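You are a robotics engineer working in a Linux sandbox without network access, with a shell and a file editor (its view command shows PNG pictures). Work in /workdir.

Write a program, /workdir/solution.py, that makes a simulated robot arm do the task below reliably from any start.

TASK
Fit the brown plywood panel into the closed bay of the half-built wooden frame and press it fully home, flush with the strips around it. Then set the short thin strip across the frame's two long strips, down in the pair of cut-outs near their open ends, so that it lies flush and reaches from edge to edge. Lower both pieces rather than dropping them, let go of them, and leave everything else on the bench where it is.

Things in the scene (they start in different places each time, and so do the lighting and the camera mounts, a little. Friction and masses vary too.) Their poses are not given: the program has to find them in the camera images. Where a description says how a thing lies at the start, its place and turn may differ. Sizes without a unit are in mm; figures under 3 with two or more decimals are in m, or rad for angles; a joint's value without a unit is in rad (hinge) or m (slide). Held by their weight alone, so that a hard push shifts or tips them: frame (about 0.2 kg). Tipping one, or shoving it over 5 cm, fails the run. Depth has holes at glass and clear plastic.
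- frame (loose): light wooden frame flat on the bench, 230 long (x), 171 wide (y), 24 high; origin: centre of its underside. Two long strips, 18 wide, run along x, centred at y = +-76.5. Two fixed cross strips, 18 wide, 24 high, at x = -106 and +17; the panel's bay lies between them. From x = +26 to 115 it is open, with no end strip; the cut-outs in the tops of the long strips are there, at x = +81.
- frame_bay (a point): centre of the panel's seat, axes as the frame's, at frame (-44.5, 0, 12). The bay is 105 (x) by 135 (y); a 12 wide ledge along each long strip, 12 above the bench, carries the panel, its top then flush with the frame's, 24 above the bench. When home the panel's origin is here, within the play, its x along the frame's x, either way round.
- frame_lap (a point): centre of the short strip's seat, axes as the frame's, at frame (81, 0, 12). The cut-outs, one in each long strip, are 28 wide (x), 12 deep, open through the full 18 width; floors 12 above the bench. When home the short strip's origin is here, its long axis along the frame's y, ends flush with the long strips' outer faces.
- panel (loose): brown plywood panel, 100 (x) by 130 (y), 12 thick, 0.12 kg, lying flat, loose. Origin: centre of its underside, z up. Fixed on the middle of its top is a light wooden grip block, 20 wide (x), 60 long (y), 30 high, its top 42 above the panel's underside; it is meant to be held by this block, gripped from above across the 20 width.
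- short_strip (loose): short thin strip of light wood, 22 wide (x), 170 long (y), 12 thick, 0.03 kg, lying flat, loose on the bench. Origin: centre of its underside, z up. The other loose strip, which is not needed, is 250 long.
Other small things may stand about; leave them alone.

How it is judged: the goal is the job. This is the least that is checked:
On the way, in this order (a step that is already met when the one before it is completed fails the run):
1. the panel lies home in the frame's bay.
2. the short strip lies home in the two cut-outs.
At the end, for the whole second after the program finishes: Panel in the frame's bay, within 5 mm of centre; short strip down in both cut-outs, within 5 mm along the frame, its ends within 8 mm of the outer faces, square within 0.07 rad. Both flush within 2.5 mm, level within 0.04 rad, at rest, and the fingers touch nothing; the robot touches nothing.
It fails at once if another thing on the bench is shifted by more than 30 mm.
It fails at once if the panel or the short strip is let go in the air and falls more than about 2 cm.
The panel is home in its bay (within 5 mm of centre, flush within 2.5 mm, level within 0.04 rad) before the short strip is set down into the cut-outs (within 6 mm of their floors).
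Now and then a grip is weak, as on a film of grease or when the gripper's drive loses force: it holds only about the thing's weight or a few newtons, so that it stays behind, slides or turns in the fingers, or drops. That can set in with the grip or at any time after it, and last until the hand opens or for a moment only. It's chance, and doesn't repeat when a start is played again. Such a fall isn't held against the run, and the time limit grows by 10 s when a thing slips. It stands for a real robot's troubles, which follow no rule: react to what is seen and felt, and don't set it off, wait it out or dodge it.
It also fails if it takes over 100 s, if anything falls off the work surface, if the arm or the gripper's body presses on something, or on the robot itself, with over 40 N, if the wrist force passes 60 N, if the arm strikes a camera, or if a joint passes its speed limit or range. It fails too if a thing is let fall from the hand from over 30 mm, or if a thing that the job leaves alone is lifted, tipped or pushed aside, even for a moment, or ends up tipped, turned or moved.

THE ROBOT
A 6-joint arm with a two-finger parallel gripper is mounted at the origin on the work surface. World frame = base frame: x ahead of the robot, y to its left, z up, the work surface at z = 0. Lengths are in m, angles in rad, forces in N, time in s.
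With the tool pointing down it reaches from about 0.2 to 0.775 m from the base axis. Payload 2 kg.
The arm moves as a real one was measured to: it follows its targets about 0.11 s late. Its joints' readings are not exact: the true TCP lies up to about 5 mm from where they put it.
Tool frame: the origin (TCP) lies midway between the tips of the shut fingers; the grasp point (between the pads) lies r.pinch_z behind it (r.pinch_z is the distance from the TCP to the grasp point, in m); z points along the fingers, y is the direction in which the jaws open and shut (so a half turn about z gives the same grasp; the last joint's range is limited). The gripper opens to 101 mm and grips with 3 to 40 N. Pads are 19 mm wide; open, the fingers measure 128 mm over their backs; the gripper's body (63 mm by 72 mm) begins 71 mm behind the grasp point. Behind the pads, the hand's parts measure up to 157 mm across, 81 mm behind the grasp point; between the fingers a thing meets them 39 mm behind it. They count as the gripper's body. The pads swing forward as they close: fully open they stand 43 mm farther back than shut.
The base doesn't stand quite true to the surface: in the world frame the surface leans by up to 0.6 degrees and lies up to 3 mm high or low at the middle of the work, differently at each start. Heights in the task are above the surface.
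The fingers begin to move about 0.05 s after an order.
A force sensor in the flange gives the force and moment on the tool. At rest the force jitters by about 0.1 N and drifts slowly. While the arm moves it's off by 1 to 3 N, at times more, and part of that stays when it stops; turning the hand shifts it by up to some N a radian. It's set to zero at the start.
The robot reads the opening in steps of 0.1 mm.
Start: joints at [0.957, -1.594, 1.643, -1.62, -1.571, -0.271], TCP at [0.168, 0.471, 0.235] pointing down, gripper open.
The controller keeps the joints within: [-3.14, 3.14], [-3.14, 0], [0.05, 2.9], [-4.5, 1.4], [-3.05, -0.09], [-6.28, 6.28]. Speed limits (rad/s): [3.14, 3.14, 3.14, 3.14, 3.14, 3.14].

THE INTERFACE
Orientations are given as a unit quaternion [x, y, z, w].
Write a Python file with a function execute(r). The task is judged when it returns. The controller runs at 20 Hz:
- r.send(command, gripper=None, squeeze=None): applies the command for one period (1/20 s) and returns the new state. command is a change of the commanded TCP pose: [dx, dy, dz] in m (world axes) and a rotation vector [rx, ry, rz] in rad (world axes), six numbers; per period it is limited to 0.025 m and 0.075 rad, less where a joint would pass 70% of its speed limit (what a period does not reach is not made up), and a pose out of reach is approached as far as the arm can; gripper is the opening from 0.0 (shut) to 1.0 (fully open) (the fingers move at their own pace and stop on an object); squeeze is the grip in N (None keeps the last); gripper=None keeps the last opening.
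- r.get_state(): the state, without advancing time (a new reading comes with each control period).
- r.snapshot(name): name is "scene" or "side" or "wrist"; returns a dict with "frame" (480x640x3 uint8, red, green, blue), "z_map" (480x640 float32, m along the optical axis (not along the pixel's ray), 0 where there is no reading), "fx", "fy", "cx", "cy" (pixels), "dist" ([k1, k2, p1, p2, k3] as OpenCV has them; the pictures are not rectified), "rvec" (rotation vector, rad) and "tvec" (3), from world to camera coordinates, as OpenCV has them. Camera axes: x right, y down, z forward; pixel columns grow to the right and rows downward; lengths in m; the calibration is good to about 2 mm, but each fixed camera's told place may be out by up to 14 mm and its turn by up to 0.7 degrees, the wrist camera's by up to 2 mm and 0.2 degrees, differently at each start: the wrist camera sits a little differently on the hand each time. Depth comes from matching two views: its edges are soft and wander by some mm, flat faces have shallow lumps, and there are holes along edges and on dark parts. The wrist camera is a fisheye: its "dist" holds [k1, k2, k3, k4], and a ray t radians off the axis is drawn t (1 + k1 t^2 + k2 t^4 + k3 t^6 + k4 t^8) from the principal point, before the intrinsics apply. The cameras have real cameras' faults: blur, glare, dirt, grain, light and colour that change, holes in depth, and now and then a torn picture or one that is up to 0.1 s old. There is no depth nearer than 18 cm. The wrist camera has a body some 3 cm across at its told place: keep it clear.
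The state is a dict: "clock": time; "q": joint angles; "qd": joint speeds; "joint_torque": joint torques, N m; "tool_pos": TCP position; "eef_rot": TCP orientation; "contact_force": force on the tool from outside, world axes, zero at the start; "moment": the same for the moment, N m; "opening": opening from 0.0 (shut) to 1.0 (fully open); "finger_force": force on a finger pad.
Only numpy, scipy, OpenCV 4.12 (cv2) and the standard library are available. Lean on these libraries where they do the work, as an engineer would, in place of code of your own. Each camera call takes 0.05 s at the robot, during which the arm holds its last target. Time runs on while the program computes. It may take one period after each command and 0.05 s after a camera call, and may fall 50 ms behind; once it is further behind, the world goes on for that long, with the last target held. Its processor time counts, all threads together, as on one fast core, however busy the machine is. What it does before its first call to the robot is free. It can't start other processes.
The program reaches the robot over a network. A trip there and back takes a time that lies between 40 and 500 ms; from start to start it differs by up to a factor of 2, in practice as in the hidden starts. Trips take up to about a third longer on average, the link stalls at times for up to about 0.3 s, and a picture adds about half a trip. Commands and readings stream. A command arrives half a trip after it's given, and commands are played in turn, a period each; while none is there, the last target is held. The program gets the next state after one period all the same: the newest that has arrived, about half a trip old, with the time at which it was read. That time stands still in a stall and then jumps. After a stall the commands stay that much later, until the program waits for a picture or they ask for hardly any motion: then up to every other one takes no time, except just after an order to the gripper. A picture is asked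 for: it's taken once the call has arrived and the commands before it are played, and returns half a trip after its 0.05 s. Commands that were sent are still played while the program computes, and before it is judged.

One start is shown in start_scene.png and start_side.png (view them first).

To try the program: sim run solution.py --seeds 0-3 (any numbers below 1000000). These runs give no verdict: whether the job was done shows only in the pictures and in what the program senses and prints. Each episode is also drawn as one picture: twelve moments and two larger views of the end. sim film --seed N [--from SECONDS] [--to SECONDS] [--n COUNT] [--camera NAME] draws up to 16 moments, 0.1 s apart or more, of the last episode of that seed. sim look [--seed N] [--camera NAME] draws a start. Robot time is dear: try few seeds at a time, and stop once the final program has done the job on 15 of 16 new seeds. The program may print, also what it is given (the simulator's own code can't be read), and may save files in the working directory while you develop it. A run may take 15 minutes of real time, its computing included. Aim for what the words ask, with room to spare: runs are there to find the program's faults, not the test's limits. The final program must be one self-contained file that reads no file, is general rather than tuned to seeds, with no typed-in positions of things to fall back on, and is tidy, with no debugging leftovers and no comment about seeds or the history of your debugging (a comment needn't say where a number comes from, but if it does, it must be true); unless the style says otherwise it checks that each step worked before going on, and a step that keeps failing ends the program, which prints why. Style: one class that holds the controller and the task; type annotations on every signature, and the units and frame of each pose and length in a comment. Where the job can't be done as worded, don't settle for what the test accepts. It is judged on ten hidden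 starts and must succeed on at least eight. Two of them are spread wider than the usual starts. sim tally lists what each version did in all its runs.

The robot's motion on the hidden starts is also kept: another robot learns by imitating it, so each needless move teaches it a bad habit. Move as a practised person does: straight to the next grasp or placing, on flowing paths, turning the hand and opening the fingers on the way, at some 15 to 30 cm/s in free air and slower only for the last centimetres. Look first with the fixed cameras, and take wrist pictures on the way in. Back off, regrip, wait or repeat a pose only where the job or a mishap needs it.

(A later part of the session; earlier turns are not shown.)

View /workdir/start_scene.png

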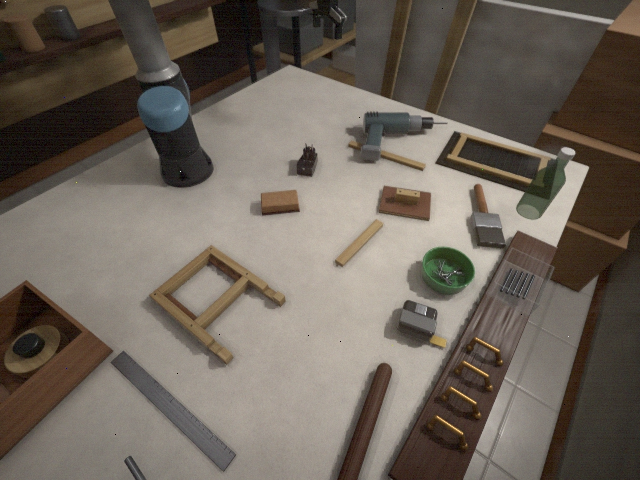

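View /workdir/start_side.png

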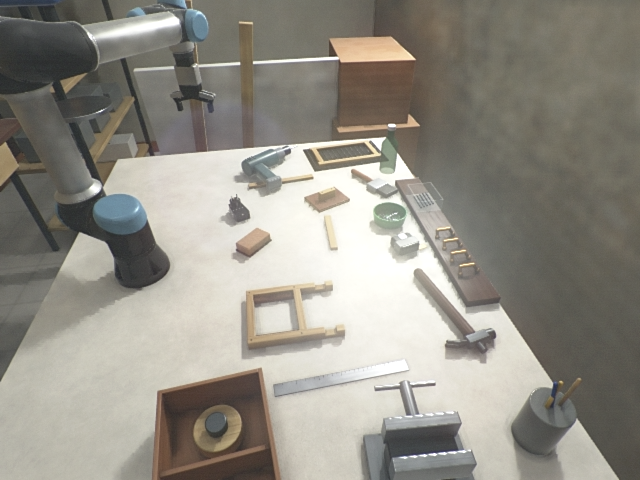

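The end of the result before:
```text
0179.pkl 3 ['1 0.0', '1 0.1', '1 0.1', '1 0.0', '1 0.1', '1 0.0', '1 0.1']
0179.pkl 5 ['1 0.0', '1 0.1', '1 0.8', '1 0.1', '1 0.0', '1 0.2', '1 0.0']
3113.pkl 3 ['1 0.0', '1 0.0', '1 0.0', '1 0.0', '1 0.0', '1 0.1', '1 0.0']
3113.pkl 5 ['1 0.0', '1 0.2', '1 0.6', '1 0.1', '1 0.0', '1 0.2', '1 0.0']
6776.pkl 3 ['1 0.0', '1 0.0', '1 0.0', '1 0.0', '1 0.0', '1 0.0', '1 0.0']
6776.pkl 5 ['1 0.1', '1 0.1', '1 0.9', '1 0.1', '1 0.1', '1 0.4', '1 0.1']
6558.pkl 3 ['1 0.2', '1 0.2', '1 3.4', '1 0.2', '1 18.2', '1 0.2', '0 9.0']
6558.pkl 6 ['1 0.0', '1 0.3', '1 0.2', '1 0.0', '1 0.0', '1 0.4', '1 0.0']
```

```bash
cd /workdir; md5sum solution.py; sim run solution.py --seeds 1000-1007 | tee dev/final1.log | grep -v drawn
cat > dev/ends.py <<'E'
import sys,cv2,numpy as np,re
fs=re.findall(r'picture: (\S+)',open(sys.argv[1]).read());ims=[]
for f in fs:
    im=cv2.imread(f);h=im.shape[0]-450
    w=cv2.resize(im[h+130:h+310,170:410],None,fx=2,fy=2,interpolation=cv2.INTER_CUBIC);w=np.clip(w*(170/np.percentile(w,70)),0,255).astype(np.uint8)
    s=cv2.resize(im[h+110:h+380,720:1080],(480,360),interpolation=cv2.INTER_CUBIC)
    o=np.hstack([w,s]);cv2.putText(o,f.split('_')[-1],(5,25),0,.8,(0,0,255),2);ims.append(o)
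cv2.imwrite('dev/o.png',np.vstack([np.hstack(ims[i:i+2]) for i in range(0,len(ims),2)]))
E
python3 dev/ends.py dev/final1.log
```

View /workdir/dev/o.png

```text
8ddc05d05ee699598cfaa830dbcf5792  solution.py
seed 1000: ran (23.37 s, 0.71 s of it while the program computed)
  peaks (forces smoothed over 0.04 s; joint_speed as a share of its limit): {'wrist_N': 23.01, 'joint_speed': 0.56}
  printed:
    The panel is home.
    The strip is home.
seed 1001: ran (30.17 s, 1.16 s of it while the program computed)
  peaks (forces smoothed over 0.04 s; joint_speed as a share of its limit): {'wrist_N': 18.3, 'joint_speed': 0.33}
  printed:
    The panel is home.
    The strip slipped from the fingers: looking for it again.
    The strip slipped from the fingers: looking for it again.
    The strip is home.
seed 1002: ran (22.22 s, 0.76 s of it while the program computed)
  peaks (forces smoothed over 0.04 s; joint_speed as a share of its limit): {'wrist_N': 16.38, 'joint_speed': 0.24}
  printed:
    The panel is home.
    The strip is home.
seed 1003: ran (30.02 s, 0.88 s of it while the program computed)
  peaks (forces smoothed over 0.04 s; joint_speed as a share of its limit): {'wrist_N': 22.62, 'joint_speed': 0.4}
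  printed:
    The panel slipped from the fingers: looking for it again.
    The panel is home.
    The strip is home.
seed 1004: ran (28.03 s, 0.84 s of it while the program computed)
  peaks (forces smoothed over 0.04 s; joint_speed as a share of its limit): {'wrist_N': 17.2, 'joint_speed': 0.22}
  printed:
    The panel slipped from the fingers: looking for it again.
    The panel is home.
    The strip is home.
seed 1005: ran (24.02 s, 0.72 s of it while the program computed)
  peaks (forces smoothed over 0.04 s; joint_speed as a share of its limit): {'wrist_N': 11.49, 'joint_speed': 0.38}
  printed:
    The panel is home.
    The strip is home.
seed 1006: ran (24.61 s, 0.72 s of it while the program computed)
  peaks (forces smoothed over 0.04 s; joint_speed as a share of its limit): {'wrist_N': 17.87, 'joint_speed': 0.3}
  printed:
    The panel is home.
    The strip is home.
seed 1007: ran (24.28 s, 0.71 s of it while the program computed)
  peaks (forces smoothed over 0.04 s; joint_speed as a share of its limit): {'wrist_N': 24.98, 'joint_speed': 0.47}
  printed:
    The panel is home.
    The strip is home.
8 run
```

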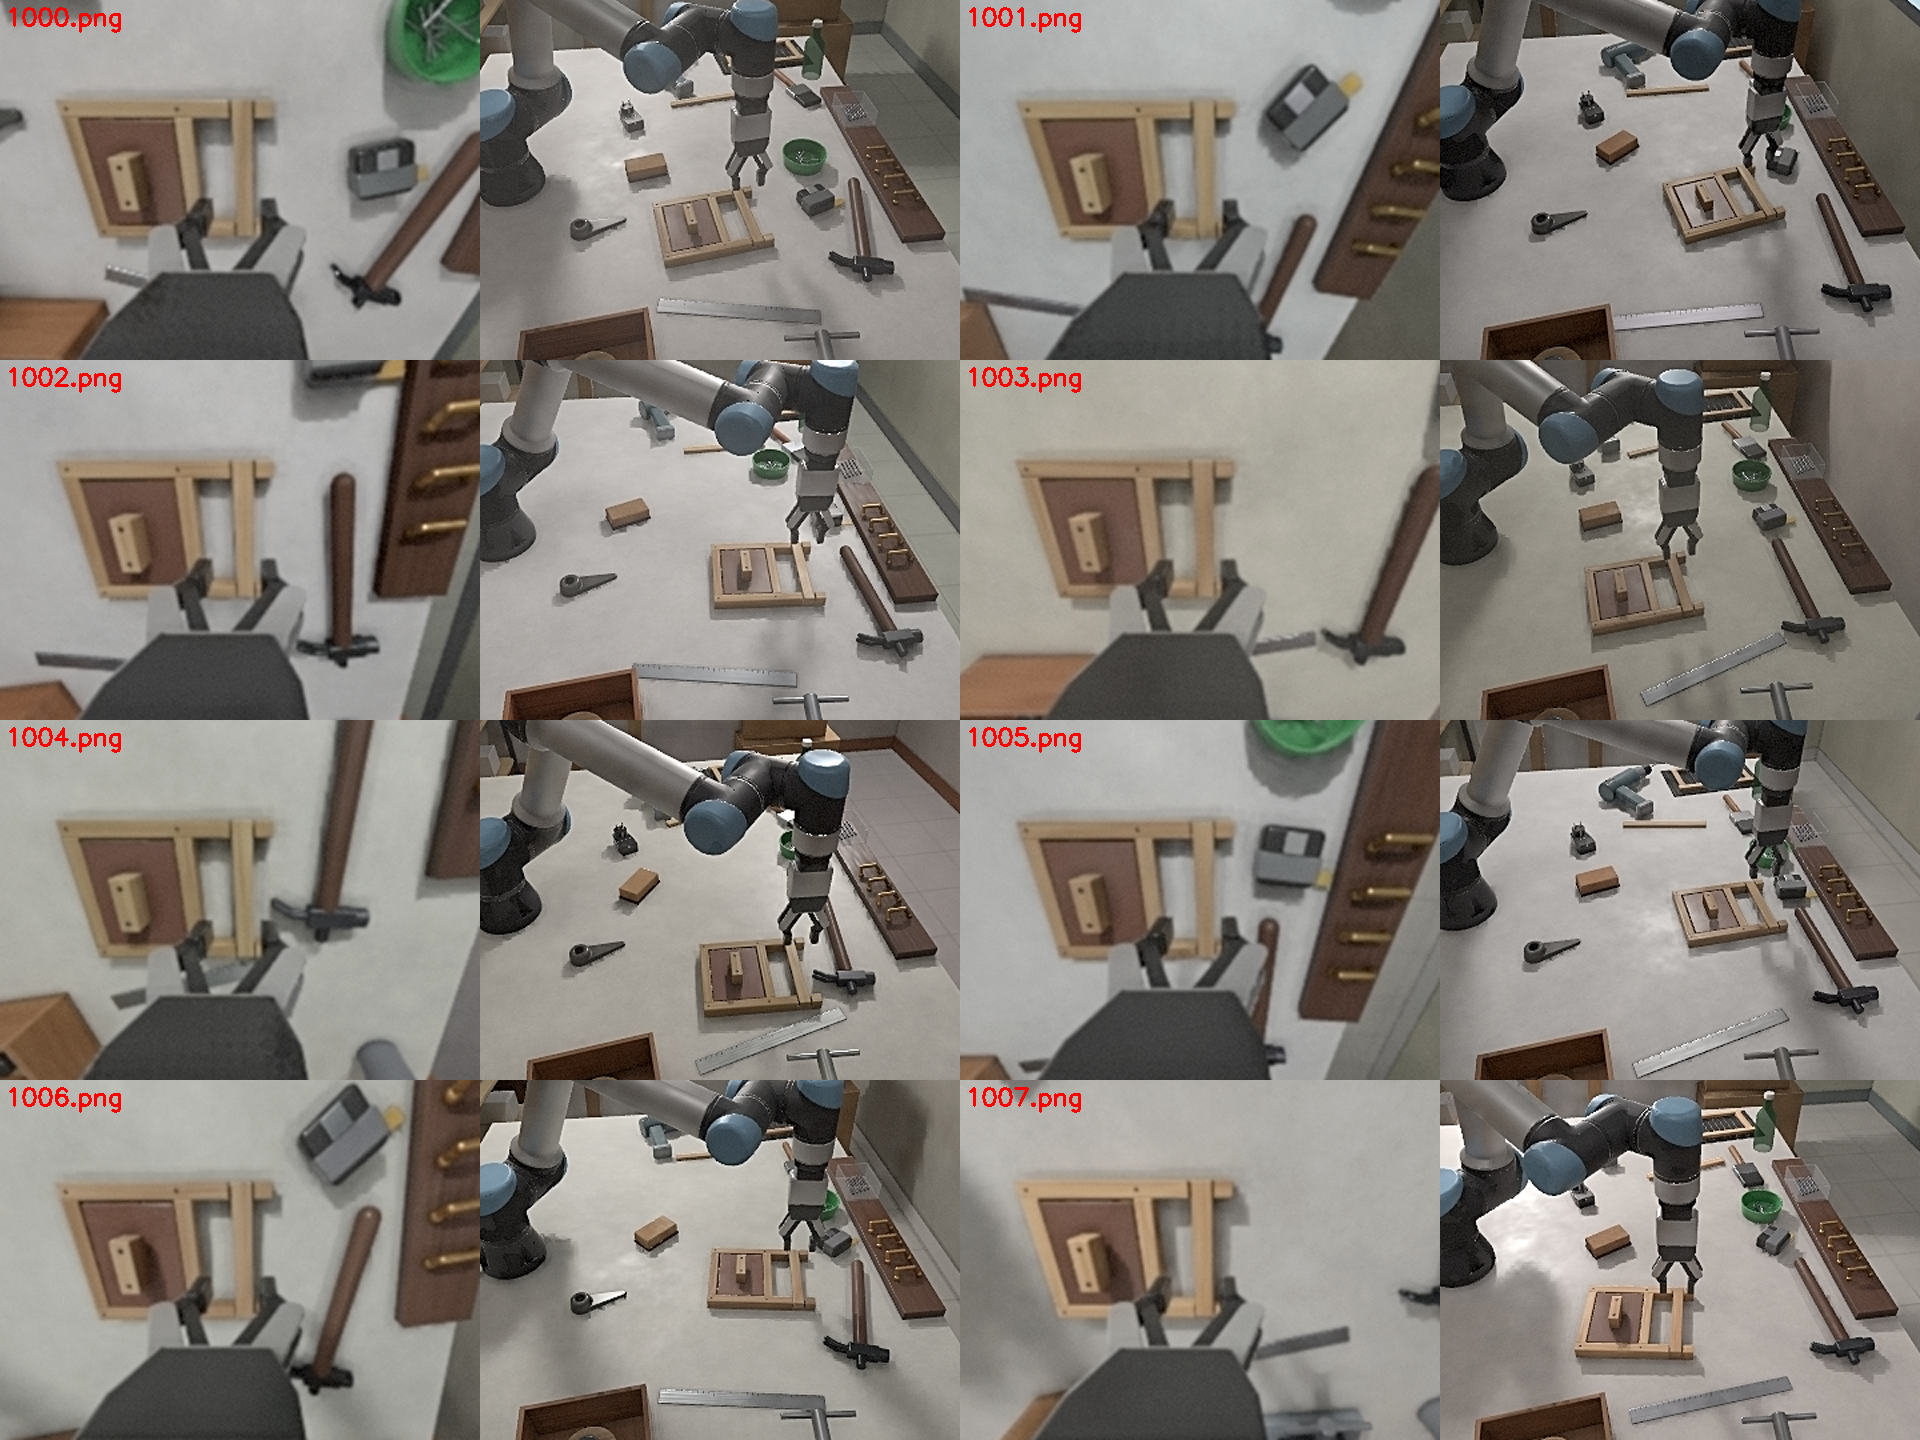

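```bash
cd /workdir; sim run solution.py --seeds 1008-1015 | tee dev/final2.log | grep -v drawn; python3 dev/ends.py dev/final2.log
python3 - <<'E'
import cv2,numpy as np,re
fs=re.findall(r'picture: (\S+)',open('dev/final1.log').read()+open('dev/final2.log').read());ims=[]
for f in fs:
    im=cv2.imread(f);a=cv2.cvtColor(im[:225,:300],6).astype(float);b=cv2.cvtColor(im[450:675,900:1200],6).astype(float)
    g=200/np.percentile(a,90);o=np.clip(np.dstack([b,b,a])*g,0,255).astype(np.uint8)[25:205,40:280]
    ims.append(cv2.resize(o,None,fx=2,fy=2,interpolation=cv2.INTER_CUBIC))
cv2.imwrite('dev/d.png',np.vstack([np.hstack(ims[i:i+4]) for i in range(0,16,4)]))
E
```

View /workdir/dev/o.png

View /workdir/dev/d.png

```text
seed 1008: ran (24.23 s, 0.73 s of it while the program computed)
  peaks (forces smoothed over 0.04 s; joint_speed as a share of its limit): {'wrist_N': 23.1, 'joint_speed': 0.48}
  printed:
    The panel is home.
    The strip is home.
seed 1009: ran (23.66 s, 0.75 s of it while the program computed)
  peaks (forces smoothed over 0.04 s; joint_speed as a share of its limit): {'wrist_N': 17.88, 'joint_speed': 0.24}
  printed:
    The panel is home.
    The strip is home.
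seed 1010: ran (23.72 s, 0.71 s of it while the program computed)
  peaks (forces smoothed over 0.04 s; joint_speed as a share of its limit): {'wrist_N': 16.28, 'joint_speed': 0.25}
  printed:
    The panel is home.
    The strip is home.
seed 1011: ran (26.79 s, 0.91 s of it while the program computed)
  peaks (forces smoothed over 0.04 s; joint_speed as a share of its limit): {'wrist_N': 12.59, 'joint_speed': 0.43}
  printed:
    The panel is home.
    The strip slipped from the fingers: looking for it again.
    The strip is home.
seed 1012: ran (26.93 s, 0.85 s of it while the program computed)
  peaks (forces smoothed over 0.04 s; joint_speed as a share of its limit): {'wrist_N': 16.41, 'joint_speed': 0.34}
  printed:
    The panel slipped from the fingers: looking for it again.
    The panel is home.
    The strip is home.
seed 1013: ran (22.24 s, 0.71 s of it while the program computed)
  peaks (forces smoothed over 0.04 s; joint_speed as a share of its limit): {'wrist_N': 22.26, 'joint_speed': 0.39}
  printed:
    The panel is home.
    The strip is home.
seed 1014: ran (24.96 s, 0.72 s of it while the program computed)
  peaks (forces smoothed over 0.04 s; joint_speed as a share of its limit): {'wrist_N': 18.5, 'joint_speed': 0.48}
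  printed:
    The panel is home.
    The strip is home.
seed 1015: ran (23.27 s, 0.71 s of it while the program computed)
  peaks (forces smoothed over 0.04 s; joint_speed as a share of its limit): {'wrist_N': 24.54, 'joint_speed': 0.33}
  printed:
    The panel is home.
    The strip is home.
8 run
```

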